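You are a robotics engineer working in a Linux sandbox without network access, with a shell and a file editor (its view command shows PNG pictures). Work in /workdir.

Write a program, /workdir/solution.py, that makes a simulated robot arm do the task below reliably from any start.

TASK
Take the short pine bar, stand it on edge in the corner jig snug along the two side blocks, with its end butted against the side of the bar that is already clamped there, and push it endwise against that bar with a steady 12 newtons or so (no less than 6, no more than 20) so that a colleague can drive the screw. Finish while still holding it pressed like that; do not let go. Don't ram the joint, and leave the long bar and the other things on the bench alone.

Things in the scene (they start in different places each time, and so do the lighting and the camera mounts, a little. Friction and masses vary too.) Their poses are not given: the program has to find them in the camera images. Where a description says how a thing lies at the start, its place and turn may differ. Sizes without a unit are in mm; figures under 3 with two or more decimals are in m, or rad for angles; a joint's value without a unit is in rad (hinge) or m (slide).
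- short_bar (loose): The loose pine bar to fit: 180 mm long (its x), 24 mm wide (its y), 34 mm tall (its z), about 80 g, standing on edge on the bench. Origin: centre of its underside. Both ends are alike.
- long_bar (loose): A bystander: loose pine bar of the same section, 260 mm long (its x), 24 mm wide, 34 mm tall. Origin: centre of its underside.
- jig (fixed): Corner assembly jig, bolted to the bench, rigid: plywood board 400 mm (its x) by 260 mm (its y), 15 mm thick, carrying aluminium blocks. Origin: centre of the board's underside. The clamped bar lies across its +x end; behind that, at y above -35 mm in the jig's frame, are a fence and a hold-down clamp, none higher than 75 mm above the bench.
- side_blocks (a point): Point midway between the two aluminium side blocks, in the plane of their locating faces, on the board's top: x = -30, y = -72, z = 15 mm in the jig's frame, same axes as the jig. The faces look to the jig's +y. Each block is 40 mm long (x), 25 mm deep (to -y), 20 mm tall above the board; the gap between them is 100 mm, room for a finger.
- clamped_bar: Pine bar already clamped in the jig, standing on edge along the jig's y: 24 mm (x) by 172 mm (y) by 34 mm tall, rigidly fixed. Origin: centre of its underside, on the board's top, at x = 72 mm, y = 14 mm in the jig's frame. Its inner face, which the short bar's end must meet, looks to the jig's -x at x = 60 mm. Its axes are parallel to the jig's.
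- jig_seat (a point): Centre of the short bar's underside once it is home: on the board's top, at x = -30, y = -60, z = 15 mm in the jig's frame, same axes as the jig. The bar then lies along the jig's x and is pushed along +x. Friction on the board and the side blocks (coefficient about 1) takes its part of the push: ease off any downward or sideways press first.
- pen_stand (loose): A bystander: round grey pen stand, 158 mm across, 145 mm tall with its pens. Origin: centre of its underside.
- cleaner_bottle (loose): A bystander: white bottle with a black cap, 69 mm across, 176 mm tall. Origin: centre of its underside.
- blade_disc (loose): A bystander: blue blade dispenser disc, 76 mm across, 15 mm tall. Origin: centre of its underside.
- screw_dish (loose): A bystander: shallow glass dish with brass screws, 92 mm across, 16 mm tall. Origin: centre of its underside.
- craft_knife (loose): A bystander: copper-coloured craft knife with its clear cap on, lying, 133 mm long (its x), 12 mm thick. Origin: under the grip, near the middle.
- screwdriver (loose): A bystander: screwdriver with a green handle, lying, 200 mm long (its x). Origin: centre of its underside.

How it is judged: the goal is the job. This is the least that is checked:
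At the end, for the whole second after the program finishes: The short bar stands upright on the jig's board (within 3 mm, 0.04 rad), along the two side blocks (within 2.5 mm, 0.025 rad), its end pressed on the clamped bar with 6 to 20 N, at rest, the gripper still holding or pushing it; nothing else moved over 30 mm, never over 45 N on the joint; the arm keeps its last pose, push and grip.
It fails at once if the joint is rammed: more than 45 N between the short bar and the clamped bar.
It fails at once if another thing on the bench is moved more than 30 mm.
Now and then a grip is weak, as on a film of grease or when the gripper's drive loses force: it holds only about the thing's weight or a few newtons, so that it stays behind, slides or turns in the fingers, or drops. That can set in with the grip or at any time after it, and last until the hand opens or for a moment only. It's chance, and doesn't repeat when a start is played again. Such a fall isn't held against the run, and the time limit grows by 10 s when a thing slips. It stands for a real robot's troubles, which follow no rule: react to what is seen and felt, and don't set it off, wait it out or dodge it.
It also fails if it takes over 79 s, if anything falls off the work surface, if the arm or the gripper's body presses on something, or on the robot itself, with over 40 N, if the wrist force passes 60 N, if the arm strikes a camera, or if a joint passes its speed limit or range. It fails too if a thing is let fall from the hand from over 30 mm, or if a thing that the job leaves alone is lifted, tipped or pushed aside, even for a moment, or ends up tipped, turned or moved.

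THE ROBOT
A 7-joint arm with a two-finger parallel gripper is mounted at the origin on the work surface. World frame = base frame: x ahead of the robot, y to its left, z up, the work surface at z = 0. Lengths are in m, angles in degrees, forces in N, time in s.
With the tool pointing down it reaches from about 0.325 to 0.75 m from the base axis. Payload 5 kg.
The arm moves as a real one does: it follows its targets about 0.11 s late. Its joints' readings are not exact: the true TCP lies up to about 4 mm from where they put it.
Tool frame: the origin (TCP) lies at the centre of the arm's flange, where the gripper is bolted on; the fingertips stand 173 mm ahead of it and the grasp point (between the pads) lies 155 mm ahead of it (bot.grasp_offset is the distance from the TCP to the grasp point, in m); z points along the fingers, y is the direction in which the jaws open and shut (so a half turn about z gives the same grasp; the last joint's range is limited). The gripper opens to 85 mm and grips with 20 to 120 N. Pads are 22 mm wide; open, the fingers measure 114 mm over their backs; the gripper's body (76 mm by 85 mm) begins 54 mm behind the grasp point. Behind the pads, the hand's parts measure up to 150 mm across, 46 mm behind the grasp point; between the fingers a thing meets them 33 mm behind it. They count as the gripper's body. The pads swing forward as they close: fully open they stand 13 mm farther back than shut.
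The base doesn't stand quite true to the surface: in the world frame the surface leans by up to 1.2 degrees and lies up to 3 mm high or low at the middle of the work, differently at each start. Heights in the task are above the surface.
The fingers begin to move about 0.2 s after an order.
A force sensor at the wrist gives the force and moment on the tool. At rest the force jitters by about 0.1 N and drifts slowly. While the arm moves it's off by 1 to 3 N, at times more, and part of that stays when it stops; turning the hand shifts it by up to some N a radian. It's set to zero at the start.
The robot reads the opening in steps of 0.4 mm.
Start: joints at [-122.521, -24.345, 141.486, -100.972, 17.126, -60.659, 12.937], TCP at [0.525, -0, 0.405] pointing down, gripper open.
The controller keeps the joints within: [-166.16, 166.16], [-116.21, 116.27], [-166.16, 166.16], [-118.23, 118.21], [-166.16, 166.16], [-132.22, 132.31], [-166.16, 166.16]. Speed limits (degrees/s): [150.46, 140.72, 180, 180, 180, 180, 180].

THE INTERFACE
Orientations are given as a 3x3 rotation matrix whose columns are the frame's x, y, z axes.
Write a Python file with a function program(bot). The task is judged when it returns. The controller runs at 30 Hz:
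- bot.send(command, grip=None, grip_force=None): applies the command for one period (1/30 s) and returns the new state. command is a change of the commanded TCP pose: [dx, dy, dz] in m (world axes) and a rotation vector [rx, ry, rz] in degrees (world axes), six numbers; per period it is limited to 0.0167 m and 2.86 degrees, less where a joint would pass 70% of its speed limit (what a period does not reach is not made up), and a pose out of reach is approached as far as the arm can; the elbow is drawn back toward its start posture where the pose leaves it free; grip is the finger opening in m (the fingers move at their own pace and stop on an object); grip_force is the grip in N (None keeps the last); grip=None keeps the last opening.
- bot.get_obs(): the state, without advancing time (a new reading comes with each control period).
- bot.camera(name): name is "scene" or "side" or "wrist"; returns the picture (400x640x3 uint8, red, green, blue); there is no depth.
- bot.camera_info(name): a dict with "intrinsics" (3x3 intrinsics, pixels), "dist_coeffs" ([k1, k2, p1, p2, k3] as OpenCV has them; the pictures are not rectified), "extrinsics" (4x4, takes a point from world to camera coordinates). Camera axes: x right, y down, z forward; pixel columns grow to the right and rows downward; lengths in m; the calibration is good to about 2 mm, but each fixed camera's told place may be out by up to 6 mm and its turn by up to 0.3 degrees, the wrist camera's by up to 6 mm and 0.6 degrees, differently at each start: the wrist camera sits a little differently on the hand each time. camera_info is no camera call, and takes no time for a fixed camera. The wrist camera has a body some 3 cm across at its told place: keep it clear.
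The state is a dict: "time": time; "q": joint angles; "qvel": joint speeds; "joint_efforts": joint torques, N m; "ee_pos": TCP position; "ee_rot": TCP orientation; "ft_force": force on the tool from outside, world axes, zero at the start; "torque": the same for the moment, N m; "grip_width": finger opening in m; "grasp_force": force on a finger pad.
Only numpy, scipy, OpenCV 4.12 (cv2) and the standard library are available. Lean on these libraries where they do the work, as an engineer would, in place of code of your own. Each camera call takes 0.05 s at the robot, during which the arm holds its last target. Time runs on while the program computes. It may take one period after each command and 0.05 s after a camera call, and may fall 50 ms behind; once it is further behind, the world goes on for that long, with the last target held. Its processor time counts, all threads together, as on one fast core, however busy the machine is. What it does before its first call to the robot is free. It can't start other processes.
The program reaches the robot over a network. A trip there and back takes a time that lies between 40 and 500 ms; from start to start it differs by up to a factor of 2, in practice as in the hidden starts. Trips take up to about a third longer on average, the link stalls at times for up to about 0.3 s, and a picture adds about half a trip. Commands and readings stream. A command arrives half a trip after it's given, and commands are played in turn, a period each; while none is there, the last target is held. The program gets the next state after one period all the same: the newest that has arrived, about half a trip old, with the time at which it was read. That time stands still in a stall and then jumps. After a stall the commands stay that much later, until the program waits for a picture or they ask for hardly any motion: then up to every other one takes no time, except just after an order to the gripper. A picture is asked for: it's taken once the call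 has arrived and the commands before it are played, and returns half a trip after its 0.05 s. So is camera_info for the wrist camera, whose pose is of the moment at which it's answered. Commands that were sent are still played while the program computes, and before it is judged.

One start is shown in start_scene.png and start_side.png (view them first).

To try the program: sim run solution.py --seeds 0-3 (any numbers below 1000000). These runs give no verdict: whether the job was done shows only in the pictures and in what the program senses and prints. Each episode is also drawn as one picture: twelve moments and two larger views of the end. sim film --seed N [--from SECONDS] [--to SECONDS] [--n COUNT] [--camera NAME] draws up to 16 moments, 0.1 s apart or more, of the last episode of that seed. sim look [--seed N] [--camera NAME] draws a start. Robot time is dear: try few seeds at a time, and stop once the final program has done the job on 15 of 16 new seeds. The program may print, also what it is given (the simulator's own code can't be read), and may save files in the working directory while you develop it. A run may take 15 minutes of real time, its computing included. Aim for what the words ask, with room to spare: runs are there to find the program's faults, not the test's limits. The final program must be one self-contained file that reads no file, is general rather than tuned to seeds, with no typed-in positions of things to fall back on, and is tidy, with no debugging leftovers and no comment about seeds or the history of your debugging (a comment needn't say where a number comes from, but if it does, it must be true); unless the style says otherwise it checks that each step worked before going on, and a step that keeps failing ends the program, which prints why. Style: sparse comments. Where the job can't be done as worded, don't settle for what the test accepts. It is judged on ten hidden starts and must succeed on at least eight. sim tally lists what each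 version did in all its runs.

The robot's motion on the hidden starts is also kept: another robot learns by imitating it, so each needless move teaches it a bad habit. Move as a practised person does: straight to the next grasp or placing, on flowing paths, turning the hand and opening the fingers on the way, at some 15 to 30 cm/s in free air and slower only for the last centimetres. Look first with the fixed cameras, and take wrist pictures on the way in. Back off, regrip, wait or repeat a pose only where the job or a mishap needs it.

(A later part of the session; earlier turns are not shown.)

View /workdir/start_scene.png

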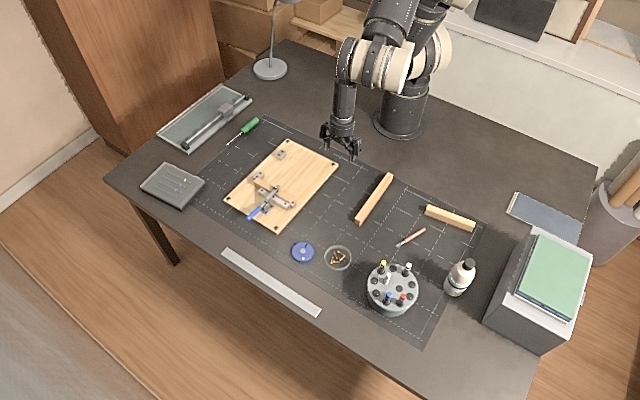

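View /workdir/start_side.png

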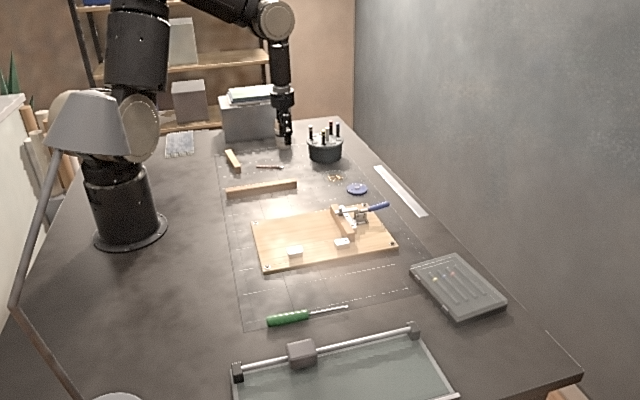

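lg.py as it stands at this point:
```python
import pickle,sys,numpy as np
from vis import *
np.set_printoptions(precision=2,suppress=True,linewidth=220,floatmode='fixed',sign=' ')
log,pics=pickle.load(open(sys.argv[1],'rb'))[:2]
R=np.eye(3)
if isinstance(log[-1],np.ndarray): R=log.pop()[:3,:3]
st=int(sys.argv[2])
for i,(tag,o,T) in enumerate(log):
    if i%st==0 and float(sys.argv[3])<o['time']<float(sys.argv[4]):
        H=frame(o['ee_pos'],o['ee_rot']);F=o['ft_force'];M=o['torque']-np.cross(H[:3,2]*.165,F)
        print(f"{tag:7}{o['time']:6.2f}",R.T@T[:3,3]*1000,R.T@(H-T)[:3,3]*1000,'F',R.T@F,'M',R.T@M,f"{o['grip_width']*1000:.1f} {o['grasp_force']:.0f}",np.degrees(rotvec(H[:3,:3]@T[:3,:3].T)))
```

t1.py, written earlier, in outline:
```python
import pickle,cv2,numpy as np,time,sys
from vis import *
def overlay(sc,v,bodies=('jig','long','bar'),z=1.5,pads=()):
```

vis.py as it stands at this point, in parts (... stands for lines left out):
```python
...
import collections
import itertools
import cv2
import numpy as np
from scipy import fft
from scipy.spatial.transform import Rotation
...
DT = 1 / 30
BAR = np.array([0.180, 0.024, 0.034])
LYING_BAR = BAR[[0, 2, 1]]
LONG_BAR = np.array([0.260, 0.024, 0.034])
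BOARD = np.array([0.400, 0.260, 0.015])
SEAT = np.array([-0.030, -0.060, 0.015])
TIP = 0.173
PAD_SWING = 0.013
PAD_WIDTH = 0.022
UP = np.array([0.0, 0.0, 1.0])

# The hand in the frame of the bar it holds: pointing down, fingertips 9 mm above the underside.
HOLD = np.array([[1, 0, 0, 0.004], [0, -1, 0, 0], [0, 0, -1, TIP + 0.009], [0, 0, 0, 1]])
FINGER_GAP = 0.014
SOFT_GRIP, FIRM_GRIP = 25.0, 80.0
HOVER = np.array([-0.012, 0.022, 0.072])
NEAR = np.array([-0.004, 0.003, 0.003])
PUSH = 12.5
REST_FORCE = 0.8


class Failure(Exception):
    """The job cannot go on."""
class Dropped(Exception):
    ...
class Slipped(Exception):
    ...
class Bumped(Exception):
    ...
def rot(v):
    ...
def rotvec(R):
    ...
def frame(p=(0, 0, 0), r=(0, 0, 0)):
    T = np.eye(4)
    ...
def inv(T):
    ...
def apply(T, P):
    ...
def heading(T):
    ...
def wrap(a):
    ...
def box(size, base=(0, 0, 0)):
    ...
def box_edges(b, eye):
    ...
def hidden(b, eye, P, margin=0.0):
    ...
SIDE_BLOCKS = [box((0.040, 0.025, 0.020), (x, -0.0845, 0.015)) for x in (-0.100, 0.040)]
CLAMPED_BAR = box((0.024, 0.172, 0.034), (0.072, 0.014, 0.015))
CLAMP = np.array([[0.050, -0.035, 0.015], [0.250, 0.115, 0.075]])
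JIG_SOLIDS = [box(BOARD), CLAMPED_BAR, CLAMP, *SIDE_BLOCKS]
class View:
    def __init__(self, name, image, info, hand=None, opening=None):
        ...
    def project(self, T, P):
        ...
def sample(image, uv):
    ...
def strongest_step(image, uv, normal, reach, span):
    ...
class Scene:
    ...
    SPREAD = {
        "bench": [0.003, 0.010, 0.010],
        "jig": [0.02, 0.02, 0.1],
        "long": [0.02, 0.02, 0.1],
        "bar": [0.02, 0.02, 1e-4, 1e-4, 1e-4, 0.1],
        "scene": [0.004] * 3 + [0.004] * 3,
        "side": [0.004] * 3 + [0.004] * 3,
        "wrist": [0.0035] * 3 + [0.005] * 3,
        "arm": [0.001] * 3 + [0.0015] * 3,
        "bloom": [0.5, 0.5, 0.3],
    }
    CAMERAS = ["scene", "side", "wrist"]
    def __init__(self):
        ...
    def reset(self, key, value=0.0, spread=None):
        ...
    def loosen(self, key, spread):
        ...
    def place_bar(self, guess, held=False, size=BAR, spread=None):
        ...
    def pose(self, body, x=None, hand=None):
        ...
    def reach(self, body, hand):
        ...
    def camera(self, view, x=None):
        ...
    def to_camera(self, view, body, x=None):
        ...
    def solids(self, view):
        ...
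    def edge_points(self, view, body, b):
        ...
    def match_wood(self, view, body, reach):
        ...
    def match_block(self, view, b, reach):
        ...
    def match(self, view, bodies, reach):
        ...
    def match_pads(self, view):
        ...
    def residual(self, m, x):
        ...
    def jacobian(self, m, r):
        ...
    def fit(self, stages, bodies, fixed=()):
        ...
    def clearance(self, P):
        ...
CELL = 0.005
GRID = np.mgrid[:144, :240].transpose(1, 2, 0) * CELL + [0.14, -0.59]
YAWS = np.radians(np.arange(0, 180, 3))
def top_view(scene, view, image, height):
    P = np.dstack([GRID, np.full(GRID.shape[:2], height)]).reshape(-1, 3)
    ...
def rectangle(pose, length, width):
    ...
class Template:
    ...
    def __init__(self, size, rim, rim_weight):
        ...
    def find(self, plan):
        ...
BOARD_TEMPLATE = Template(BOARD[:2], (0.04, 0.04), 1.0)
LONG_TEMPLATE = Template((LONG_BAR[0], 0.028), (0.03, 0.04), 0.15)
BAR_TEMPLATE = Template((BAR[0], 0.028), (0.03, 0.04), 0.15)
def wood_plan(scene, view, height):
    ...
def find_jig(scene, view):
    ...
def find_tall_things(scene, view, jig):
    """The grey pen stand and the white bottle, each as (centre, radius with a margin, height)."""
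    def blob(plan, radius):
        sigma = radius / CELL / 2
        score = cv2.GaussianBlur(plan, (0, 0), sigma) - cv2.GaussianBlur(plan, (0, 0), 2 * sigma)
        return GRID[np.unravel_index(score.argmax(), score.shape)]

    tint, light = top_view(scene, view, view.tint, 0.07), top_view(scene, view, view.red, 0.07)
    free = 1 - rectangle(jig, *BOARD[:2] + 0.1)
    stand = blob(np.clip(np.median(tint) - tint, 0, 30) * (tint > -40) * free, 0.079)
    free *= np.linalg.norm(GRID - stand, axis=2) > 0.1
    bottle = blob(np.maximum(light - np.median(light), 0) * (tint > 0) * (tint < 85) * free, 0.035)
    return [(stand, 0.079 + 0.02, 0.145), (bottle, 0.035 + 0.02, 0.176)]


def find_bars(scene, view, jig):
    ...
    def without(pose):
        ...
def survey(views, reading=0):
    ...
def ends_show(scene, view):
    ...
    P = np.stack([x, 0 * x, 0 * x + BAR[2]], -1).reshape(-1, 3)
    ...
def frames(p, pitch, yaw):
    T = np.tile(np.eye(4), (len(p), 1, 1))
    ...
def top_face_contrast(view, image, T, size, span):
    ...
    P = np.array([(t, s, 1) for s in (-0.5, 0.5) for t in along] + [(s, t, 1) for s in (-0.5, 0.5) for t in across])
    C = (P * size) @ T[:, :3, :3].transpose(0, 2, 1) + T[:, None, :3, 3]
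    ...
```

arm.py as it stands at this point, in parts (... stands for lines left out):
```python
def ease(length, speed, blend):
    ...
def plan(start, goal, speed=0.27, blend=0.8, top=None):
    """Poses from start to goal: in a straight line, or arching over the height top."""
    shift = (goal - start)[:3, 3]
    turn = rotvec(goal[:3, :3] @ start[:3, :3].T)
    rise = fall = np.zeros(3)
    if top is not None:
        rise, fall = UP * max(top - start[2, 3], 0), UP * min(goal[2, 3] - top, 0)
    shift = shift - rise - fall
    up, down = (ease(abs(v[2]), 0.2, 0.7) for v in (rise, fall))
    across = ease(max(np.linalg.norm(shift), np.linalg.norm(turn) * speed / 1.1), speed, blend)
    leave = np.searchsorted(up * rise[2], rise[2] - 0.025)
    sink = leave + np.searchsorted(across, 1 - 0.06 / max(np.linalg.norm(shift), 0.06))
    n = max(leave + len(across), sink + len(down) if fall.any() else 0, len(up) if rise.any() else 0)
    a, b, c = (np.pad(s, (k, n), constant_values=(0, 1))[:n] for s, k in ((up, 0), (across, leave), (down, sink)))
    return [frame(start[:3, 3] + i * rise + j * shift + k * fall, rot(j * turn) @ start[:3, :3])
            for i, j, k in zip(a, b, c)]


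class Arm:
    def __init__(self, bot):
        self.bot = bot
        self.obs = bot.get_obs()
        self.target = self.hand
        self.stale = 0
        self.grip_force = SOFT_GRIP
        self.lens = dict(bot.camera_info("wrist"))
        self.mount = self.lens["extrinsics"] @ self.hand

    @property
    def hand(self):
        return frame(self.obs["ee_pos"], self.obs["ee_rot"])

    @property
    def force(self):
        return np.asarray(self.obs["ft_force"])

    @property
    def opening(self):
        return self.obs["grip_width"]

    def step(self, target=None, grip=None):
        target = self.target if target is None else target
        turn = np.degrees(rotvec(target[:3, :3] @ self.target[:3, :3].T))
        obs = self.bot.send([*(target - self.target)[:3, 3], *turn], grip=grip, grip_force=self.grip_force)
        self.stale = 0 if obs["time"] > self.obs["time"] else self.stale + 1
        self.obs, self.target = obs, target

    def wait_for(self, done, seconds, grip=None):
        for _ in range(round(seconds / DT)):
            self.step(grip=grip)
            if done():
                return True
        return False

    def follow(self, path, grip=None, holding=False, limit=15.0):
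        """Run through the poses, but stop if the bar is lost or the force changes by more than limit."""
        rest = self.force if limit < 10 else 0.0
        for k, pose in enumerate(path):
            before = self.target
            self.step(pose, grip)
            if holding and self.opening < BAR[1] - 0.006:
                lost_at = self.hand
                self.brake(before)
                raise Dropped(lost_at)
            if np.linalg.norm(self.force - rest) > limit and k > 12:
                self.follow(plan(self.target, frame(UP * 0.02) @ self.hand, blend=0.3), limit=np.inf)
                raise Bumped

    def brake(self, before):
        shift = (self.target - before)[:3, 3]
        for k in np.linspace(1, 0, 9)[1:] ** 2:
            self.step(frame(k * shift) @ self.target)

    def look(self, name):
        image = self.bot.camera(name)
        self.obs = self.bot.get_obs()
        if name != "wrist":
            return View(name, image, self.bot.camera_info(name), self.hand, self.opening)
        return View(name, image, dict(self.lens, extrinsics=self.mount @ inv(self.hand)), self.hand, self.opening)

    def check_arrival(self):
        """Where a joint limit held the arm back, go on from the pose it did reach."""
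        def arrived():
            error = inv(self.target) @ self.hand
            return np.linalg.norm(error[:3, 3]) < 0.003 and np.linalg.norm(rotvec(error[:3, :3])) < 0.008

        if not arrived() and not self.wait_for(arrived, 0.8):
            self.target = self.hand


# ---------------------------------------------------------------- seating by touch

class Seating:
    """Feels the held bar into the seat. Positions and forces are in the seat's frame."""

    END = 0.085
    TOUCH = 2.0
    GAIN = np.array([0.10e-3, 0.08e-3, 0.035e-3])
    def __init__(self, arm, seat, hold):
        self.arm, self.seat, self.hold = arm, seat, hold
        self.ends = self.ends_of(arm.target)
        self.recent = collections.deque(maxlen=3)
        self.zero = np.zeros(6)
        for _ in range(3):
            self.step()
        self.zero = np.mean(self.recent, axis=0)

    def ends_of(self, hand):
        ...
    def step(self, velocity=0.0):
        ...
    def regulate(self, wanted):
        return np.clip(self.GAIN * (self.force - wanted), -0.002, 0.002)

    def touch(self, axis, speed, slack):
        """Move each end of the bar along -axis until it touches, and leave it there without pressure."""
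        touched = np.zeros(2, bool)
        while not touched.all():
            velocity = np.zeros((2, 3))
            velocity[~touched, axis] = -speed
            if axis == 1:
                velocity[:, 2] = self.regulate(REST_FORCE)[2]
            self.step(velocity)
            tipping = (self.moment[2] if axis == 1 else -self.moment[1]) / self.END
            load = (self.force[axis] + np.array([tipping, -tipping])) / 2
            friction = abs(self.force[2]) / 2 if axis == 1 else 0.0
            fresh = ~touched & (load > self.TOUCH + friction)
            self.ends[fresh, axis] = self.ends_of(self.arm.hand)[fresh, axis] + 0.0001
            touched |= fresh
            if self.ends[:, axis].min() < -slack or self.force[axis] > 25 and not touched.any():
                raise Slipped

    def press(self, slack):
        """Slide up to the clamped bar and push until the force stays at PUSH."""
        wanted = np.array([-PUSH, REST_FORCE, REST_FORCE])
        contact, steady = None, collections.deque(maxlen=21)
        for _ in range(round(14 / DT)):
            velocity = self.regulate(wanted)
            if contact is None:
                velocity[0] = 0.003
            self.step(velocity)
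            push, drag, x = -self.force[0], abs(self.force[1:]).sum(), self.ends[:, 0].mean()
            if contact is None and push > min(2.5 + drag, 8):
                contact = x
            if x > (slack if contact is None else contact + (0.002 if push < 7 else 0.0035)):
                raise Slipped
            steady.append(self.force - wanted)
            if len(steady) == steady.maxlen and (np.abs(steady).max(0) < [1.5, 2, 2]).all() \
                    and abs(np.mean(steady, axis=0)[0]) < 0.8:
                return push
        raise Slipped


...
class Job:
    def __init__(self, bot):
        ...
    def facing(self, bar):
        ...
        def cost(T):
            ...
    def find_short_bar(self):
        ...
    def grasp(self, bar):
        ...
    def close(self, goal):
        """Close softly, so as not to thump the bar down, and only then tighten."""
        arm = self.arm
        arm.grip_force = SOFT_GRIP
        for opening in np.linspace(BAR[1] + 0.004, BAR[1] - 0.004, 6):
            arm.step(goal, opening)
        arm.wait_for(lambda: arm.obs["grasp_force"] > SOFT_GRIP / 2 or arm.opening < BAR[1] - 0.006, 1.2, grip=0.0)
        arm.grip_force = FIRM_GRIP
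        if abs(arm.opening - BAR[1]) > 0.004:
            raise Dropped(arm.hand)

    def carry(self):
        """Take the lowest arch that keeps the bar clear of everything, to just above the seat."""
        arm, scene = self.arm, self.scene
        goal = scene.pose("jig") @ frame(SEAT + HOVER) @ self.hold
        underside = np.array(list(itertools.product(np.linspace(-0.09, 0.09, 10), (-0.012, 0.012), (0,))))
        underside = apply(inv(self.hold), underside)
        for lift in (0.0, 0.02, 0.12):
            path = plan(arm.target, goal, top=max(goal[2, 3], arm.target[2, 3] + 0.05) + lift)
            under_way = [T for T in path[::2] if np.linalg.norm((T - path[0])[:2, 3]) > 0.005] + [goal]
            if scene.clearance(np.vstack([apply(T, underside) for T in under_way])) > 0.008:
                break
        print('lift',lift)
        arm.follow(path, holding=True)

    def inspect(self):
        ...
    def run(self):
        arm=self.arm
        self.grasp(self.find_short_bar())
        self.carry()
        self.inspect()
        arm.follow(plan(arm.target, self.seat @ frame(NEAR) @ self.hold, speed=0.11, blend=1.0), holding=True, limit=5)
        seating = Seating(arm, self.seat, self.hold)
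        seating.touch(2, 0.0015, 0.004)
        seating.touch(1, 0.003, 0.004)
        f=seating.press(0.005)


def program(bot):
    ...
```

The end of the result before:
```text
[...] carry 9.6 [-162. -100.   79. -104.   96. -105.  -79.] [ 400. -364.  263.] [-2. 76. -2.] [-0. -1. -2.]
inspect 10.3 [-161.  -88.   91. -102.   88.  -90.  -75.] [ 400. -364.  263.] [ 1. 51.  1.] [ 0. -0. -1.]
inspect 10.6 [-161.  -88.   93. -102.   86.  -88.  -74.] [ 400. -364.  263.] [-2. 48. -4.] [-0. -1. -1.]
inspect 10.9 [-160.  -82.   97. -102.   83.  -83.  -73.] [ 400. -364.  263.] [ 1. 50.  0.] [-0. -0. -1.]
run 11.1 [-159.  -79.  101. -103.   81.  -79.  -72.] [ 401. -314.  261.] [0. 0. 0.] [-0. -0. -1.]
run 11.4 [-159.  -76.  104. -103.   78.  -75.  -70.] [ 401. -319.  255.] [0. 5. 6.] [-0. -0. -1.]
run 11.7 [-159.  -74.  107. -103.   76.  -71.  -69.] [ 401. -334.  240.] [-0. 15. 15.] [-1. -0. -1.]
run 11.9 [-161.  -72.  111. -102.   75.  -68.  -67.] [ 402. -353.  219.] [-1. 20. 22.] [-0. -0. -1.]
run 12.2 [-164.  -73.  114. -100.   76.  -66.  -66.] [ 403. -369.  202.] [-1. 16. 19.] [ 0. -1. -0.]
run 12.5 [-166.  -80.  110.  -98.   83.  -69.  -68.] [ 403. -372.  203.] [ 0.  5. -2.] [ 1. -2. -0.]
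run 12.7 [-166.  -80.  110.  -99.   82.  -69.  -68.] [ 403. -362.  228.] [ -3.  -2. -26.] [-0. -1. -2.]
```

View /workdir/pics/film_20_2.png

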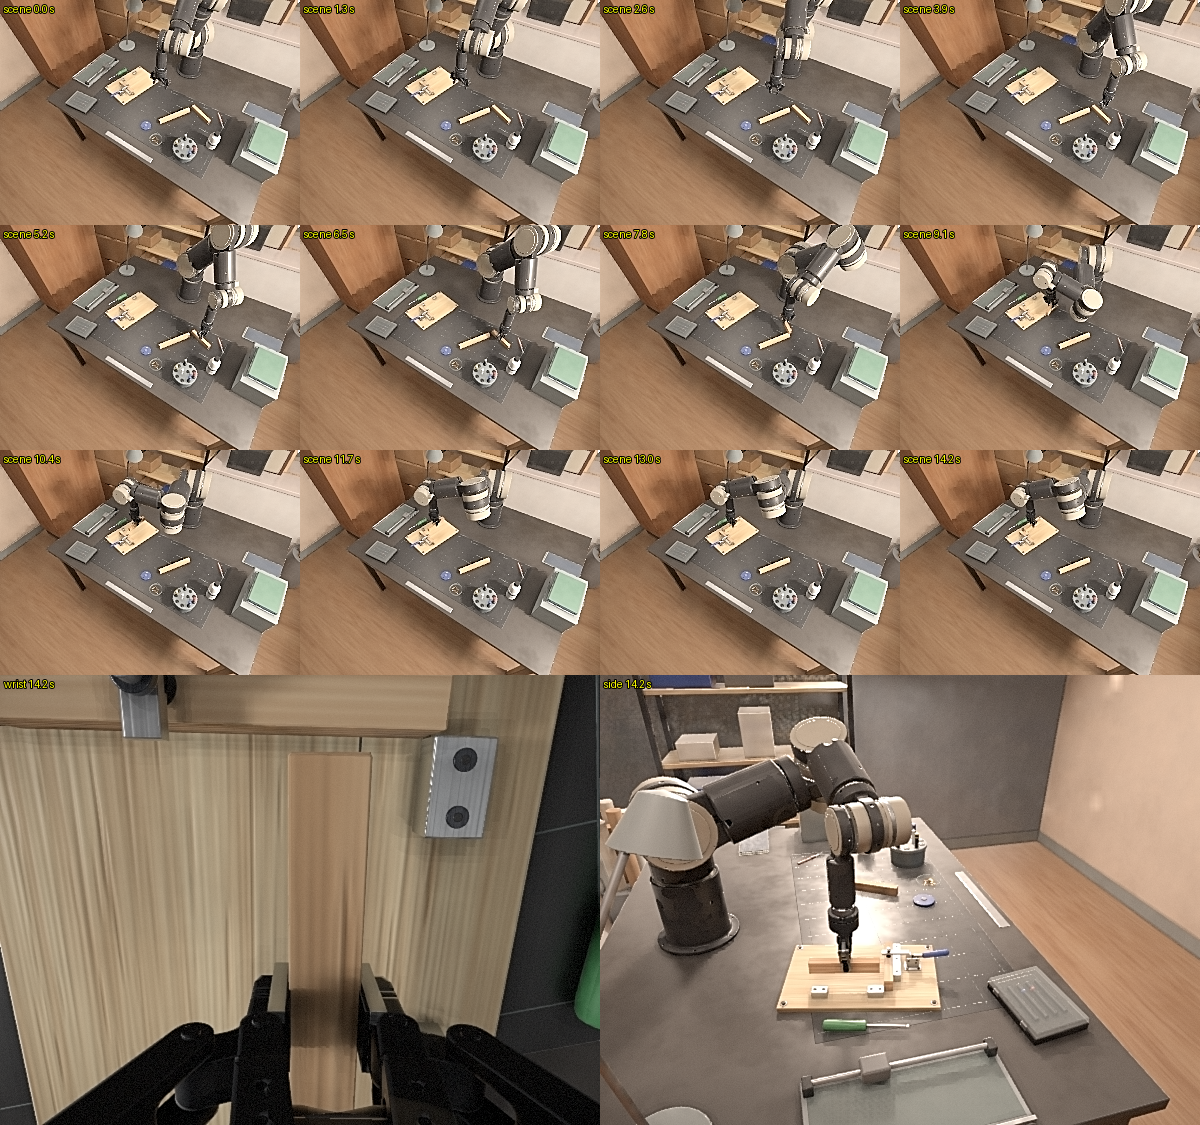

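```bash
cd /workdir; python3 lg.py d/e10822.pkl 1 5.67 6.35|cut -c1-130;echo; python3 lg.py d/e43267.pkl 1 5.2 6.1|cut -c1-130;  python3 lg.py d/e43267.pkl 4 8.4 11|cut -c1-150; python3 - <<'E'
from t1 import *
for k in range(12):
    D=pickle.load(open(f'd/s{k}.pkl','rb'));o=D['obs']
    V=[View(n,*D[n],frame(o['ee_pos'],o['ee_rot']),o['grip_width']) for n in Scene.CAMERAS]
    sc=survey(V);p=apply(sc.pose('jig'),SEAT);print(k,p*1000,np.hypot(*p[:2])*1000,np.degrees([np.arctan2(p[1],p[0]),heading(sc.pose('jig'))]),[t[0]*1000 for t in sc.tall])
E
```

```text
close    5.72 [ 499.50  234.58  192.22] [ 0.17  0.38  1.33] F [ 0.77  0.60  0.06] M [-0.11  0.11  0.01] 38.1 0 [ 0.11 -0.04  0.01]
close    5.76 [ 499.50  234.58  192.22] [ 0.19  0.42  1.17] F [ 0.80  0.66  0.02] M [-0.11  0.11  0.01] 38.1 0 [ 0.11 -0.05  0.02]
close    5.80 [ 499.50  234.58  192.22] [ 0.19  0.41  1.01] F [ 0.89  0.47  0.17] M [-0.09  0.12  0.01] 38.1 0 [ 0.11 -0.04  0.02]
close    5.83 [ 499.50  234.58  192.22] [ 0.18  0.36  0.91] F [ 0.83  0.42  0.18] M [-0.07  0.12  0.01] 38.1 0 [ 0.10 -0.04  0.02]
close    5.87 [ 499.50  234.58  192.22] [ 0.18  0.34  0.83] F [ 1.08  0.46  0.17] M [-0.09  0.16  0.01] 35.4 0 [ 0.09 -0.04  0.02]
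close    5.90 [ 499.50  234.58  192.22] [ 0.18  0.30  0.76] F [ 0.81  0.61  0.06] M [-0.11  0.12  0.02] 30.9 0 [ 0.08 -0.04  0.01]
close    5.93 [ 499.50  234.58  192.22] [ 0.17  0.27  0.69] F [ 0.84  0.52 -0.00] M [-0.09  0.12  0.01] 26.0 0 [ 0.07 -0.04  0.01]
close    5.97 [ 499.50  234.58  192.22] [ 0.18  0.25  0.65] F [-2.38  0.90 19.42] M [-0.28  0.13  0.02] 23.8 14 [ 0.07 -0.04  0.01
carry    5.99 [ 499.50  234.59  192.40] [ 0.23  0.26  0.48] F [-4.43 -0.11 26.82] M [-0.37  0.11  0.02] 23.8 25 [ 0.07 -0.04  0.01
carry    6.03 [ 499.49  234.59  192.92] [ 0.29  0.28 -0.02] F [-3.23 -0.92 22.06] M [-0.35  0.14  0.01] 23.8 24 [ 0.08 -0.04  0.01
carry    6.06 [ 499.47  234.60  193.87] [ 0.31  0.28 -0.97] F [-3.02 -0.62 20.82] M [-0.32  0.16  0.02] 23.8 24 [ 0.08 -0.04  0.01
carry    6.08 [ 499.45  234.61  195.34] [ 0.35  0.28 -2.43] F [-3.06 -0.27 20.95] M [-0.32  0.15  0.01] 23.8 24 [ 0.08 -0.04  0.01
carry    6.11 [ 499.41  234.62  197.35] [ 0.38  0.25 -4.45] F [-3.31  0.06 21.05] M [-0.33  0.15  0.01] 23.8 24 [ 0.08 -0.04  0.01
carry    6.15 [ 499.37  234.64  199.93] [ 0.52  0.34 -6.90] F [-6.38 -3.73 43.74] M [-0.54  0.18  0.02] 22.6 77 [ 0.10 -0.05  0.01
carry    6.19 [ 499.31  234.67  203.08] [  0.60   0.33 -10.02] F [-4.46 -3.32 33.28] M [-0.52  0.19  0.02] 22.6 77 [ 0.10 -0.05  0
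carry    6.21 [ 499.25  234.70  206.76] [  0.66   0.30 -13.70] F [-3.61 -2.85 29.73] M [-0.47  0.18  0.02] 22.6 77 [ 0.11 -0.05  0
carry    6.24 [ 499.18  234.73  210.96] [  0.74   0.28 -17.84] F [-0.52 -1.49 13.08] M [-0.32  0.14  0.02] 22.6 78 [ 0.11 -0.05  0
carry    6.28 [ 499.10  234.76  215.62] [  0.80   0.21 -22.31] F [ 0.70  0.70 -0.94] M [-0.11  0.09  0.02] 22.6 78 [ 0.11 -0.04  0
carry    6.33 [ 499.01  234.80  220.68] [  0.68  -0.08 -26.25] F [ 0.68  1.11 -1.71] M [-0.16  0.09  0.01] 22.6 78 [ 0.05  0.03 -0

close    5.22 [ 582.96  153.82  171.01] [ 0.17  0.33  0.28] F [ 0.02 -1.32 -0.60] M [ 0.20  0.01 -0.00] 34.3 0 [ 0.02 -0.03  0.02]
close    5.23 [ 582.96  153.82  171.01] [ 0.21  0.36  0.30] F [ 0.19 -1.33 -0.54] M [ 0.20  0.04 -0.00] 32.0 0 [ 0.02 -0.03  0.02]
close    5.27 [ 582.96  153.82  171.01] [ 0.26  0.36  0.35] F [ 0.32 -1.23 -0.61] M [ 0.19  0.06 -0.00] 27.1 0 [ 0.03 -0.04  0.02]
close    5.31 [ 582.96  153.82  171.01] [ 0.28  0.36  0.41] F [-1.33 -0.47 12.48] M [ 0.22  0.13  0.06] 23.8 13 [ 0.04 -0.04  0.02
carry    5.35 [ 582.96  153.82  171.20] [ 0.30  0.33  0.30] F [ 0.28 -1.09 -0.51] M [ 0.17  0.08  0.01] 23.4 24 [ 0.04 -0.04  0.02
carry    5.38 [ 582.97  153.83  171.70] [ 0.28  0.29 -0.19] F [ 0.33 -1.32 -1.23] M [ 0.19  0.05 -0.00] 23.4 25 [ 0.04 -0.05  0.01
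carry    5.42 [ 582.98  153.84  172.64] [ 0.23  0.23 -1.16] F [ 0.33 -0.46  3.61] M [ 0.21  0.04  0.00] 23.4 25 [ 0.04 -0.04  0.01
carry    5.44 [ 583.00  153.85  174.07] [ 0.28  0.19 -2.48] F [-1.48  4.54 29.00] M [ 0.31  0.05  0.00] 22.6 79 [ 0.04 -0.05  0.01
carry    5.48 [ 583.03  153.87  176.05] [ 0.31  0.13 -4.36] F [-0.10 -1.44  1.39] M [ 0.23  0.08  0.01] 22.6 78 [ 0.04 -0.06  0.00
carry    5.52 [ 583.06  153.90  178.58] [ 0.21  0.09 -6.89] F [ 0.29 -0.95 -1.31] M [ 0.14  0.05 -0.00] 22.6 78 [ 0.04 -0.05 -0.00
carry    5.53 [ 583.10  153.93  181.66] [ 0.12  0.03 -9.94] F [ 0.26 -1.07 -1.32] M [ 0.15  0.05  0.00] 22.6 78 [ 0.03 -0.04 -0.01
carry    5.56 [ 583.15  153.97  185.27] [ -0.00  -0.07 -13.49] F [ 0.27 -1.17 -1.48] M [ 0.17  0.06  0.00] 22.6 78 [ 0.02 -0.03 -0
carry    5.61 [ 583.21  154.01  189.39] [ -0.07  -0.29 -17.00] F [ 0.47 -1.13 -1.65] M [ 0.17  0.07  0.01] 22.6 78 [-0.02 -0.03 -0
carry    5.65 [ 583.27  154.05  193.95] [ -0.33  -0.64 -20.42] F [ 0.55 -1.08 -1.62] M [ 0.17  0.09  0.00] 22.6 78 [-0.07  0.03 -0
carry    5.67 [ 583.33  154.11  198.91] [ -0.58  -0.90 -24.30] F [ 0.29 -1.40 -1.48] M [ 0.21  0.06  0.00] 22.6 78 [-0.10  0.10 -0
carry    5.72 [ 583.40  154.16  204.22] [ -0.82  -1.33 -26.96] F [-0.12 -0.75 -1.45] M [ 0.10 -0.00  0.01] 22.6 78 [-0.14  0.17 -0
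carry    5.74 [ 583.48  154.22  209.82] [ -0.90  -1.60 -30.41] F [-0.23 -0.98 -1.74] M [ 0.13 -0.02 -0.00] 22.6 78 [-0.17  0.19 -0
carry    5.78 [ 583.55  154.27  215.46] [ -0.81  -1.88 -31.50] F [ 0.11 -1.88 -2.26] M [ 0.28  0.03  0.01] 22.6 78 [-0.19  0.19 -0
carry    5.81 [ 583.62  154.33  220.95] [ -0.75  -1.95 -33.75] F [-0.05 -1.43 -1.87] M [ 0.20 -0.00 -0.00] 22.6 78 [-0.19  0.17 -0
carry    5.84 [ 583.69  154.38  226.14] [ -0.60  -1.93 -34.06] F [-0.67 -1.88 -1.96] M [ 0.27 -0.10 -0.00] 22.6 78 [-0.17  0.14 -0
carry    5.88 [ 583.70  154.24  230.93] [ -0.33  -1.42 -31.99] F [-0.60 -0.34 -1.87] M [ 0.03 -0.09 -0.01] 22.6 78 [-0.12  0.08 -0
carry    5.92 [ 583.59  153.74  235.23] [ -0.02  -0.53 -30.37] F [-0.88 -0.81 -1.76] M [ 0.11 -0.15 -0.00] 22.6 78 [-0.06  0.03 -0
carry    5.95 [ 583.34  152.77  239.01] [  0.37   0.86 -28.03] F [ 0.50 -1.25 -1.37] M [ 0.19  0.08  0.00] 22.6 78 [-0.00 -0.01 -0
carry    5.98 [ 582.92  151.24  242.25] [  0.88   2.78 -25.12] F [-0.20 -0.86 -0.95] M [ 0.12 -0.03 -0.01] 22.6 78 [ 0.07 -0.05 -0
carry    6.02 [ 582.30  149.09  244.97] [  1.50   5.25 -21.86] F [-0.11 -1.34 -1.43] M [ 0.21 -0.01  0.01] 22.6 78 [ 0.14 -0.08 -0
carry    6.04 [ 581.49  146.28  247.20] [  2.31   8.21 -19.84] F [-0.34 -1.78 -0.31] M [ 0.27 -0.04 -0.00] 22.6 78 [ 0.19 -0.11 -1
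carry    6.07 [ 580.47  142.81  249.00] [  3.34  11.78 -17.61] F [ 0.02 -1.70 -0.64] M [ 0.27  0.01  0.00] 22.6 78 [ 0.24 -0.13 -1
run      8.74 [ 449.87 -295.69  258.88] [ 0.11  0.36  0.97] F [-0.11  0.23 -1.49] M [-0.04  0.00  0.00] 22.6 78 [ 0.02 -0.06  0.04]
run      8.89 [ 450.09 -296.43  255.90] [-0.12  0.94  3.91] F [-0.05  0.21 -1.43] M [-0.03  0.00  0.00] 22.6 78 [ 0.04 -0.09  0.02]
run      9.03 [ 450.56 -298.01  249.49] [-0.59  1.99  8.68] F [-0.00  0.43 -1.21] M [-0.07  0.02  0.00] 22.6 78 [ 0.06 -0.08 -0.00]
run      9.17 [ 451.27 -300.40  239.85] [-0.56  3.34 13.03] F [ 0.03 -0.02 -0.58] M [-0.01  0.02 -0.00] 22.6 78 [ 0.01 -0.10  0.02]
run      9.28 [ 452.16 -303.38  227.82] [-0.63  5.18 17.58] F [-0.20  0.11 -0.82] M [-0.01 -0.03 -0.00] 22.6 78 [-0.01 -0.04  0.10]
run      9.42 [ 453.12 -306.58  214.86] [-1.01  5.43 19.27] F [-0.69  0.20 -0.74] M [-0.04 -0.11 -0.00] 22.6 78 [-0.04  0.01  0.06]
run      9.55 [ 453.93 -309.31  203.83] [-1.36  4.61 17.19] F [-0.22 -0.46 -0.79] M [ 0.08 -0.03 -0.00] 22.6 78 [-0.06  0.09  0.00]
run      9.69 [ 454.50 -311.22  196.12] [-1.47  3.05 10.99] F [-0.24 -0.57 -0.81] M [ 0.08 -0.04 -0.00] 22.6 78 [-0.10  0.25 -0.02]
run      9.82 [ 454.83 -312.33  191.63] [-1.58  1.72  5.22] F [-0.15 -0.29 -1.45] M [ 0.04 -0.02  0.00] 22.6 78 [-0.14  0.40 -0.02]
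run      9.97 [ 454.98 -312.84  189.55] [-1.04  0.76  1.78] F [-0.19 -0.51 -1.59] M [ 0.08 -0.02  0.00] 22.6 78 [-0.10  0.29 -0.01]
run     10.09 [ 455.03 -313.01  188.87] [-0.14  0.35  1.37] F [-0.10  0.08 -1.25] M [-0.02 -0.02 -0.00] 22.6 78 [-0.02  0.03 -0.00]
run     10.22 [ 455.04 -313.04  188.76] [ 0.40  0.15  1.31] F [ 0.01 -0.16 -1.03] M [ 0.02  0.01 -0.00] 22.6 78 [ 0.03 -0.13 -0.00]
run     10.37 [ 455.04 -313.04  188.75] [ 0.37  0.08  0.84] F [-0.59 -0.07 -1.40] M [ 0.00 -0.08 -0.00] 22.6 78 [ 0.03 -0.12  0.00]
touch   10.48 [ 455.04 -313.04  188.60] [ 0.21  0.06  0.56] F [-0.65 -0.15 -1.27] M [ 0.02 -0.09  0.00] 22.6 78 [ 0.02 -0.06  0.01]
touch   10.62 [ 455.04 -313.04  188.40] [ 0.12  0.01  0.48] F [-0.18  0.06 -0.94] M [-0.01  0.00 -0.01] 22.6 78 [ 0.01 -0.03  0.00]
touch   10.77 [ 455.04 -313.04  188.20] [ 0.12 -0.04  0.46] F [ 0.35  0.14  0.98] M [ 0.00  0.15 -0.02] 22.6 78 [-0.00 -0.03 -0.00]
touch   10.90 [ 455.81 -313.04  188.34] [-0.62 -0.08  0.13] F [-2.34  4.58 15.51] M [-0.01  0.26 -0.01] 22.6 81 [ 0.01 -0.27 -0.00]
0 [ 548.9 -160.1   14.2] 571.7933762433072 [-16.3  15.9] [array([ 265., -150.]), array([750., 345.])]
1 [ 417.  -311.9   12.5] 520.7295525058352 [-36.8 -16.2] [array([200., 605.]), array([735., 390.])]
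2 [ 401.4 -383.5    9.2] 555.1711637688448 [-43.7 -13.7] [array([205., 605.]), array([595., 490.])]
3 [ 472.5 -292.9    8.4] 555.9447222954868 [-31.8   3.3] [array([205., 605.]), array([640., 490.])]
4 [ 558.1 -171.6   17.2] 583.8654252064998 [-17.1 -13.9] [array([190., 605.]), array([615., 505.])]
5 [ 481.8 -167.3   11. ] 510.03277862536123 [-19.1  -7. ] [array([200., 605.]), array([695., 350.])]
6 [ 408.2 -228.1   17.6] 467.6173065632618 [-29.2  -3.9] [array([200., 605.]), array([635., 515.])]
7 [ 502.1 -232.    15.8] 553.1082220504599 [-24.8   9.7] [array([ 225., -180.]), array([755., 370.])]
8 [ 527.6 -200.    15. ] 564.1871133606022 [-20.8  10.3] [array([210., 605.]), array([585., 470.])]
9 [ 420.7 -243.6   10.7] 486.17451828574525 [-30.1  -9. ] [array([210., 605.]), array([715., 375.])]
10 [ 522.8 -249.5   13.6] 579.2346128257783 [-25.5 -11.5] [array([ 855., -475.]), array([680., 370.])]
11 [ 367.2 -333.5   12.3] 496.0723587640937 [-42.2 -15.7] [array([200., 605.]), array([685., 545.])]
```

```bash
cd /workdir; cat > ev.py <<'E'
import sys
from t1 import *
import vis
def ev(f,show=False):
    log,pics,sd,hold=pickle.load(open(f,'rb'));log=log[:-1]
    V=[View(*p[:5]) for p in pics]
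    sc=survey(V[:3]);v=V[3]
    sc.fit([([v],r) for r in (20,8,3,3)],['bar','long']);bar=sc.reach('bar',v.hand);o1=overlay(sc,v);a1=sc.x[sc.at['arm']]*1000
    o=[l[1] for l in log if l[1]['grasp_force']>10][0];H=frame(o['ee_pos'],o['ee_rot'])
    if (bar[:3,0]@H[:3,0])<0: bar=bar@frame(r=(0,0,np.pi))
    hold=inv(bar)@H;dy=hold[1,3];hold[1,3]=0
    sc.place_bar(inv(hold),True);sc.loosen('jig',(.003,.002,.003));v=V[4]
    sc.fit([([v],r) for r in (22,8,3,3)],['jig']);seat=sc.reach('jig',v.hand)@frame(SEAT)
    o=log[-1][1];T=inv(seat)@frame(o['ee_pos'],o['ee_rot'])@inv(hold)
    print(f,T[:3,3]*1000,np.degrees(rotvec(T[:3,:3]))*10,'arm',a1,sc.x[sc.at['arm']]*1000,'wr',sc.x[sc.at['wrist']]*1000,sc.x[sc.at['bloom']])
    return np.hstack([o1,overlay(sc,v)])
if __name__=='__main__':
    for a in ([.001]*3+[.0015]*3,[.002]*3+[.003]*3,[.004]*3+[.006]*3):
        Scene.SPREAD['arm']=a
        out=[ev(f) for f in sys.argv[1:]]
    cv2.imwrite('pics/a.png',np.vstack(out[:2]))
E
python3 ev.py d/e10822.pkl d/e43267.pkl
```

View /workdir/pics/a.png

```text
d/e10822.pkl [-0.   0.5  2.8] [-0.2  1.4 -0.7] arm [ 0.3 -0.6  0.2  0.9 -0.3 -0.6] [-0.   0.3 -0.2 -0.6  0.5 -0.1] wr [-5.4  2.6  0.7 -5.  -0.4 -2.6] [ 0.1  0.  -0.1]
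d/e43267.pkl [-0.6 -0.5  2.5] [-0.1  1.9 -0.3] arm [-0.3  1.1  0.2 -0.4 -0.   0.2] [ 0.2  0.4 -0.3 -0.8 -0.1  0.2] wr [-1.2  0.7 -1.9 -2.6 -0.4 -2.8] [ 0.2 -0.1 -0.1]
d/e10822.pkl [-0.1  0.4  3. ] [-1.2  0.5 -0.5] arm [ 0.9 -0.6  0.6  1.5 -0.8 -2.3] [-0.1  0.5 -0.1 -1.8  1.7  0.4] wr [-5.4  2.7  0.6 -4.1 -0.6 -2.7] [ 0.1  0.  -0.1]
d/e43267.pkl [-0.7 -0.6  2.7] [-1.5  2.  -0.4] arm [-0.2  1.2 -0.  -0.2  0.7  0.2] [ 0.6  0.9 -0.7 -2.  -0.   0.2] wr [-1.   1.  -2.  -0.7 -1.7 -1.6] [ 0.2 -0.1 -0.1]
d/e10822.pkl [-0.1  0.4  3.4] [-2.9 -1.  -0.7] arm [ 2.7 -0.2  1.4  2.5 -0.9 -4.8] [ 0.2  0.4  0.1 -3.6  4.4  3. ] wr [-5.4  2.8  0.6 -3.6 -1.  -2.7] [ 0.1  0.  -0. ]
d/e43267.pkl [-0.8 -0.6  2.9] [-3.5  2.8 -0.5] arm [-0.   0.5 -0.8  0.5  2.4  0. ] [ 1.7  1.2 -1.8 -4.4 -0.1  0.1] wr [-0.8  1.  -2.1 -0.2 -2.5 -1.5] [ 0.2 -0.1 -0.1]
```

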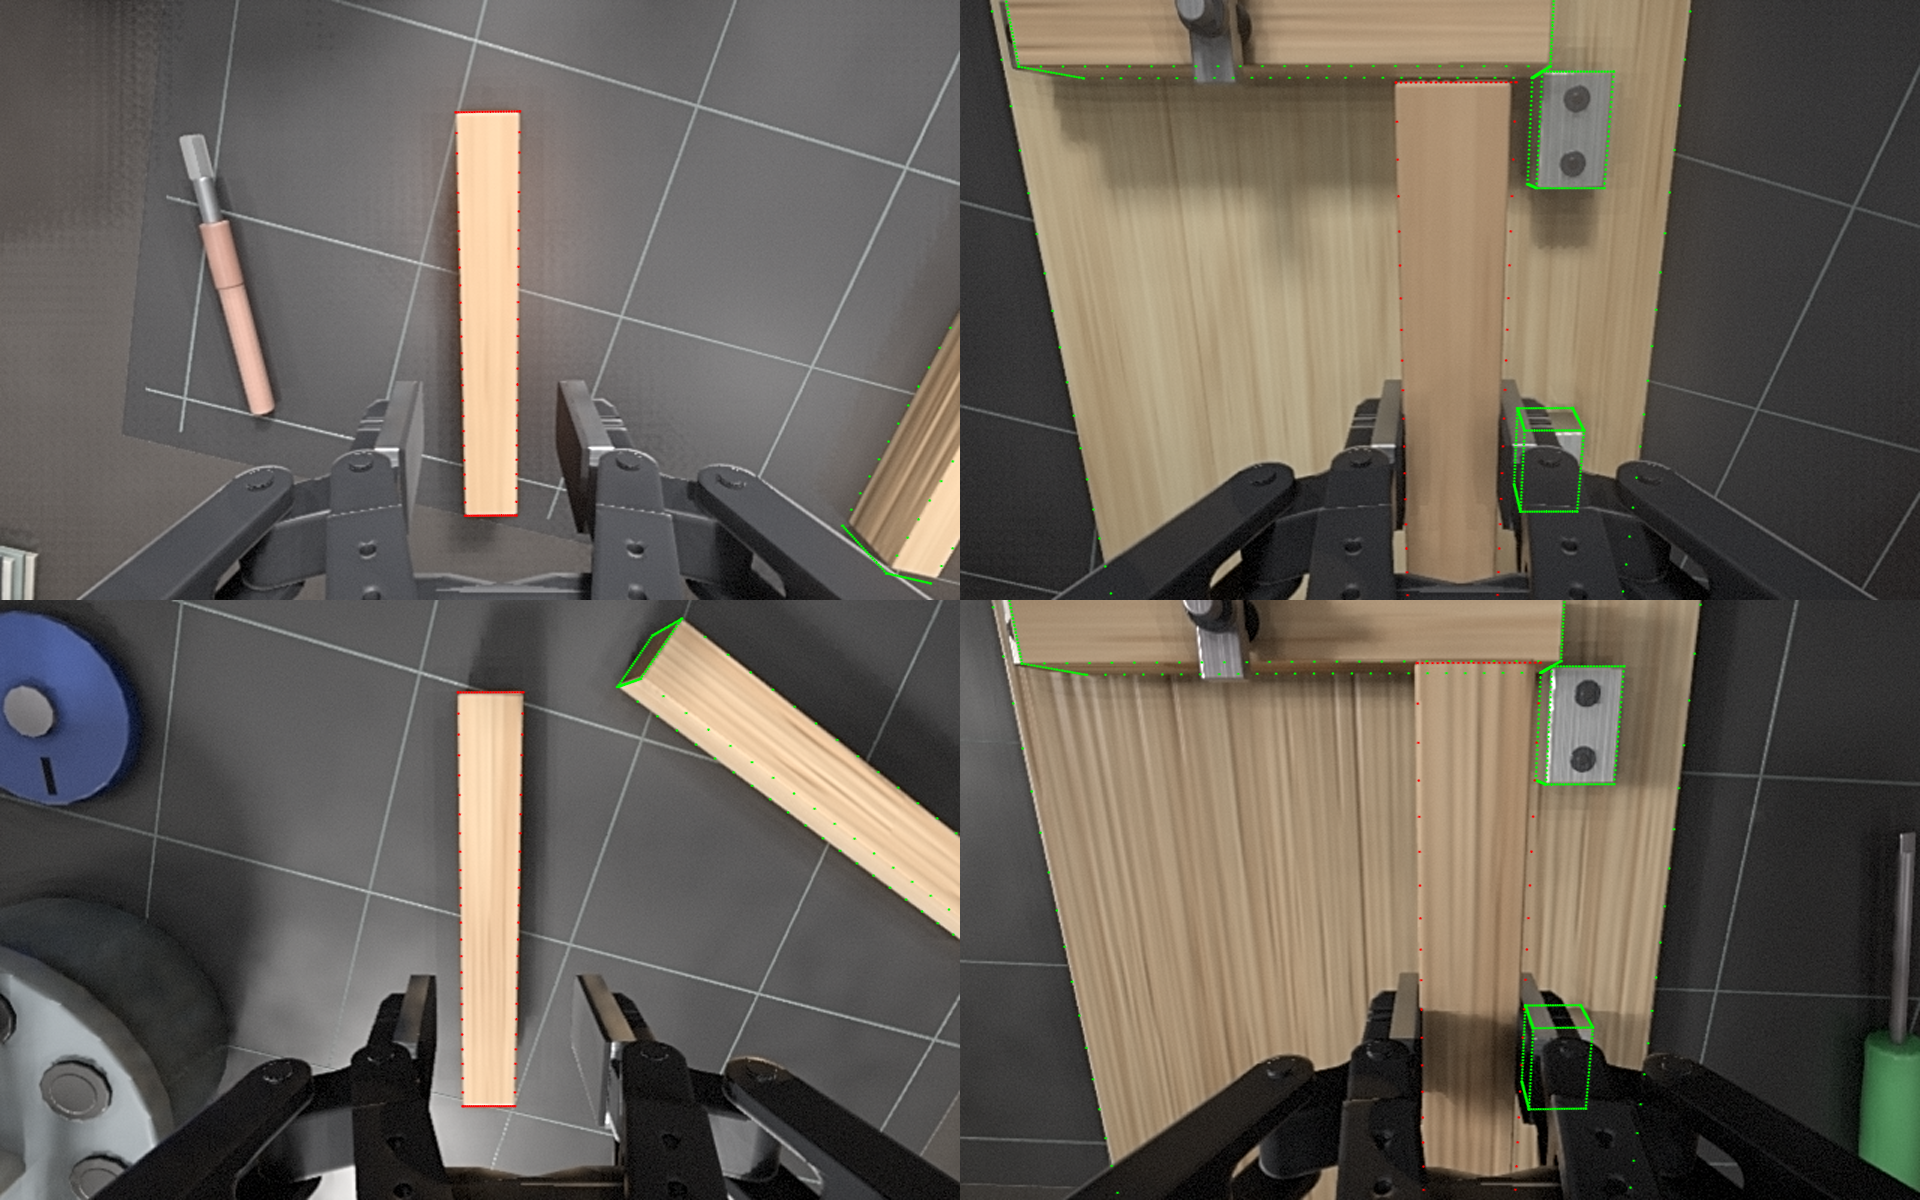

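```bash
cd /workdir; python3 - <<'E'
s=open('vis.py').read()
s=s.replace("NEAR = np.array([-0.004, 0.003, 0.003])","NEAR = np.array([-0.0035, 0.0025, 0.005])\nELBOW_RADIUS = 0.48")
s=s.replace('''        score = cv2.GaussianBlur(plan, (0, 0), sigma) - cv2.GaussianBlur(plan, (0, 0), 2 * sigma)
''','''        near, far = (cv2.GaussianBlur(plan, (0, 0), k * sigma, borderType=cv2.BORDER_CONSTANT) for k in (1, 2))
        score = near - far
''').replace("    free = 1 - rectangle(jig, *BOARD[:2] + 0.1)\n","    free = (1 - rectangle(jig, *BOARD[:2] + 0.1)) * (light > np.median(light) * 0.8)\n")
s=s.replace("stand = blob(np.clip(np.median(tint) - tint, 0, 30) * (tint > -40) * free, 0.079)","stand = blob(np.clip(np.percentile(tint, 25) - tint, 0, 20) * (tint > -40) * free, 0.079)")
open('vis.py','w').write(s)
s=open('arm.py').read()
s=s.replace('''    return [frame(start[:3, 3] + i * rise + j * shift + k * fall, rot(j * turn) @ start[:3, :3])
            for i, j, k in zip(a, b, c)]
''','''    P = start[:3, 3] + np.outer(a, rise) + np.outer(b, shift) + np.outer(c, fall)
    # Bow away from the base, where the elbow would reach its limit.
    radius, bow = np.linalg.norm(P[:, :2], axis=1), 4 * b * (1 - b)
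    lack = (min(ELBOW_RADIUS, radius[0], radius[-1]) - radius) / np.maximum(bow, 0.2)
    P[:, :2] *= (1 + max(lack.max(), 0) * bow / radius)[:, None]
    return [frame(p, rot(s * turn) @ start[:3, :3]) for p, s in zip(P, b)]
''')
s=s.replace('''        arm.grip_force = FIRM_GRIP
        if abs(arm.opening - BAR[1]) > 0.004:
            raise Dropped(arm.hand)
''','''        if abs(arm.opening - BAR[1]) > 0.004:
            raise Dropped(arm.hand)
        self.hold = frame(UP * (arm.hand - goal)[2, 3]) @ self.hold
''').replace('''"""Close softly, so as not to thump the bar down, and only then tighten."""''','''"""Close softly, so as not to thump the bar down; the grip is tightened once the bar is off the ground."""''')
s=s.replace('''        arm.follow(path, holding=True)
''','''        arm.follow(path[:8], holding=True)
        arm.grip_force = FIRM_GRIP
        arm.follow(path[8:], holding=True)
''')
s=s.replace('''        return np.clip(self.GAIN * (self.force - wanted), -0.002, 0.002)
''','''        """Give way to more force than wanted; with none, drift back to where the touch was felt."""
        velocity = np.clip(self.GAIN * (self.force - wanted), -0.002, 0.002)
        gap = np.maximum(self.ends.mean(0) - self.felt, 0)
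        return velocity - 2.0 * gap * (self.force < wanted)
''').replace("        self.zero = np.zeros(6)\n","        self.zero = np.zeros(6)\n        self.felt = np.full(3, np.inf)\n")
s=s.replace('''                raise Slipped

    def press''','''                raise Slipped
        self.felt[axis] = self.ends[:, axis].mean() - 0.0001

    def press''')
s=s.replace("[0.10e-3, 0.08e-3, 0.035e-3]","[0.14e-3, 0.10e-3, 0.035e-3]").replace("touch(1, 0.003,","touch(1, 0.002,")
open('arm.py','w').write(s)
E
python3 - <<'E'
from t1 import *
for k in range(12):
    D=pickle.load(open(f'd/s{k}.pkl','rb'));o=D['obs']
    V=[View(n,*D[n],frame(o['ee_pos'],o['ee_rot']),o['grip_width']) for n in Scene.CAMERAS]
    sc=survey(V);print(k,[t[0]*1000 for t in sc.tall])
E
cat vis.py arm.py dev.py > e1.py; sim run e1.py --seeds 2,5,6,11 | grep -v drawn
```

```text
0 [array([695., 515.]), array([750., 345.])]
1 [array([600., 495.]), array([735., 390.])]
2 [array([770., 350.]), array([595., 490.])]
3 [array([745., 315.]), array([640., 490.])]
4 [array([ 820., -480.]), array([615., 505.])]
5 [array([645., 490.]), array([695., 350.])]
6 [array([705., 340.]), array([635., 515.])]
7 [array([655., 490.]), array([755., 370.])]
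8 [array([ 820., -495.]), array([585., 470.])]
9 [array([650., 530.]), array([715., 375.])]
10 [array([ 820., -485.]), array([680., 370.])]
11 [array([690., 385.]), array([685., 550.])]
seed 2: ran (13.27 s, 0.87 s of it while the program computed)
  peaks (forces smoothed over 0.04 s; joint_speed as a share of its limit): {'wrist_N': 40.63, 'joint_speed': 0.45}
  printed:
    log 50909
    ends True [110.     2.92 110.     2.99]
    lift 0.0
    EXC Bumped run 11.8083
    Traceback (most recent call last):
      File "/workdir/e1.py", line 779, in run
        arm.follow(plan(arm.target, self.seat @ frame(NEAR) @ self.hold, speed=0.11, blend=1.0), holding=True, limit=5)
        ~~~~~~~~~~^^^^^^^^^^^^^^^^^^^^^^^^^^^^^^^^^^^^^^^^^^^^^^^^^^^^^^^^^^^^^^^^^^^^^^^^^^^^^^^^^^^^^^^^^^^^^^^^^^^^^
      File "/workdir/e1.py", line 578, in follow
        raise Bumped
    program.Bumped
    qmax [166.  80. 163. 116.  83.  69.  67.] {'find_short_bar': 2, 'grasp': 2, 'close': 46, 'carry': 47, 'run': 10}
seed 5: ran (21.9 s, 0.89 s of it while the program computed)
  peaks (forces smoothed over 0.04 s; joint_speed as a share of its limit): {'wrist_N': 30.86, 'joint_speed': 0.24}
  printed:
    log 26444
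    ends True [104.92  95.03  88.86   7.8 ]
    lift 0.0
    touch 12.7 [-3.5   2.5   2.24 -3.5   2.5   2.13] [-1.42  0.76  6.87] [-0.06 -0.2   0.01]
    touch 14.9 [-3.5  -0.01  2.16 -3.5  -0.63  2.05] [-0.66  2.82  0.24] [ 0.    0.01 -0.2 ]
    press 19.1 [ 1.58 -0.16  2.57  1.58 -0.78  2.46] [-12.9    0.25   1.72] [-0.05 -0.25  0.02]
    after [-12.46  -0.03   0.98] [-12.51  -0.16   0.67] [-12.06   0.32   1.04]
    qmax [152.  50. 164. 116.  47.  61.  49.] {'find_short_bar': 3, 'grasp': 3, 'close': 26, 'carry': 35, 'run': 2, 'touch': 37, 'press': 24, 'after': 13}
seed 6: ran (21.48 s, 0.83 s of it while the program computed)
  peaks (forces smoothed over 0.04 s; joint_speed as a share of its limit): {'wrist_N': 22.36, 'joint_speed': 0.56}
  printed:
    log 59679
    ends True [110.     5.87  98.72   7.52]
    lift 0.0
    touch 12.5 [-3.5   2.5   1.77 -3.5   2.5   1.74] [-0.04  0.54  5.39] [0.1 0.1 0. ]
    touch 15.3 [-3.5  -0.88  1.86 -3.5  -1.44  1.84] [3.5  7.69 8.93] [ 0.13  0.07 -0.5 ]
    press 18.9 [ 1.64 -0.83  1.93  1.64 -1.39  1.91] [-12.01   0.87   0.6 ] [ 0.01 -0.05 -0.01]
    after [-11.96   0.85  -0.21] [-12.45   0.49  -0.56] [-11.96   0.86  -0.1 ]
    qmax [154.  50. 156. 118.  51.  61.  41.] {'find_short_bar': 2, 'grasp': 1, 'close': 27, 'carry': 23, 'run': 2, 'touch': 24, 'press': 17, 'after': 12}
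seed 11: ran (27.72 s, 0.81 s of it while the program computed)
  peaks (forces smoothed over 0.04 s; joint_speed as a share of its limit): {'wrist_N': 20.98, 'joint_speed': 0.39}
  printed:
    log 40749
    ends True [110.     0.05 109.98   0.6 ]
    lift 0.0
    touch 13.2 [-3.5   2.5   2.48 -3.5   2.5   3.25] [0.14 1.94 9.62] [ 0.05  0.07 -0.02]
    touch 15.5 [-3.5  -0.15  2.58 -3.5  -0.18  3.36] [-0.09 10.04  4.36] [ 0.04  0.1  -0.01]
    press 25.0 [ 0.13 -0.16  2.51  0.13 -0.19  3.29] [-11.53   1.39   1.24] [0.07 0.   0.06]
    after [-11.84   1.68   1.86] [-11.84   1.68   1.86] [-11.14   2.2    3.93]
    qmax [166.  58. 161. 118.  61.  61.  88.] {'find_short_bar': 2, 'grasp': 2, 'close': 7, 'carry': 8, 'run': 2, 'touch': 17, 'press': 19, 'after': 12}
4 run
```

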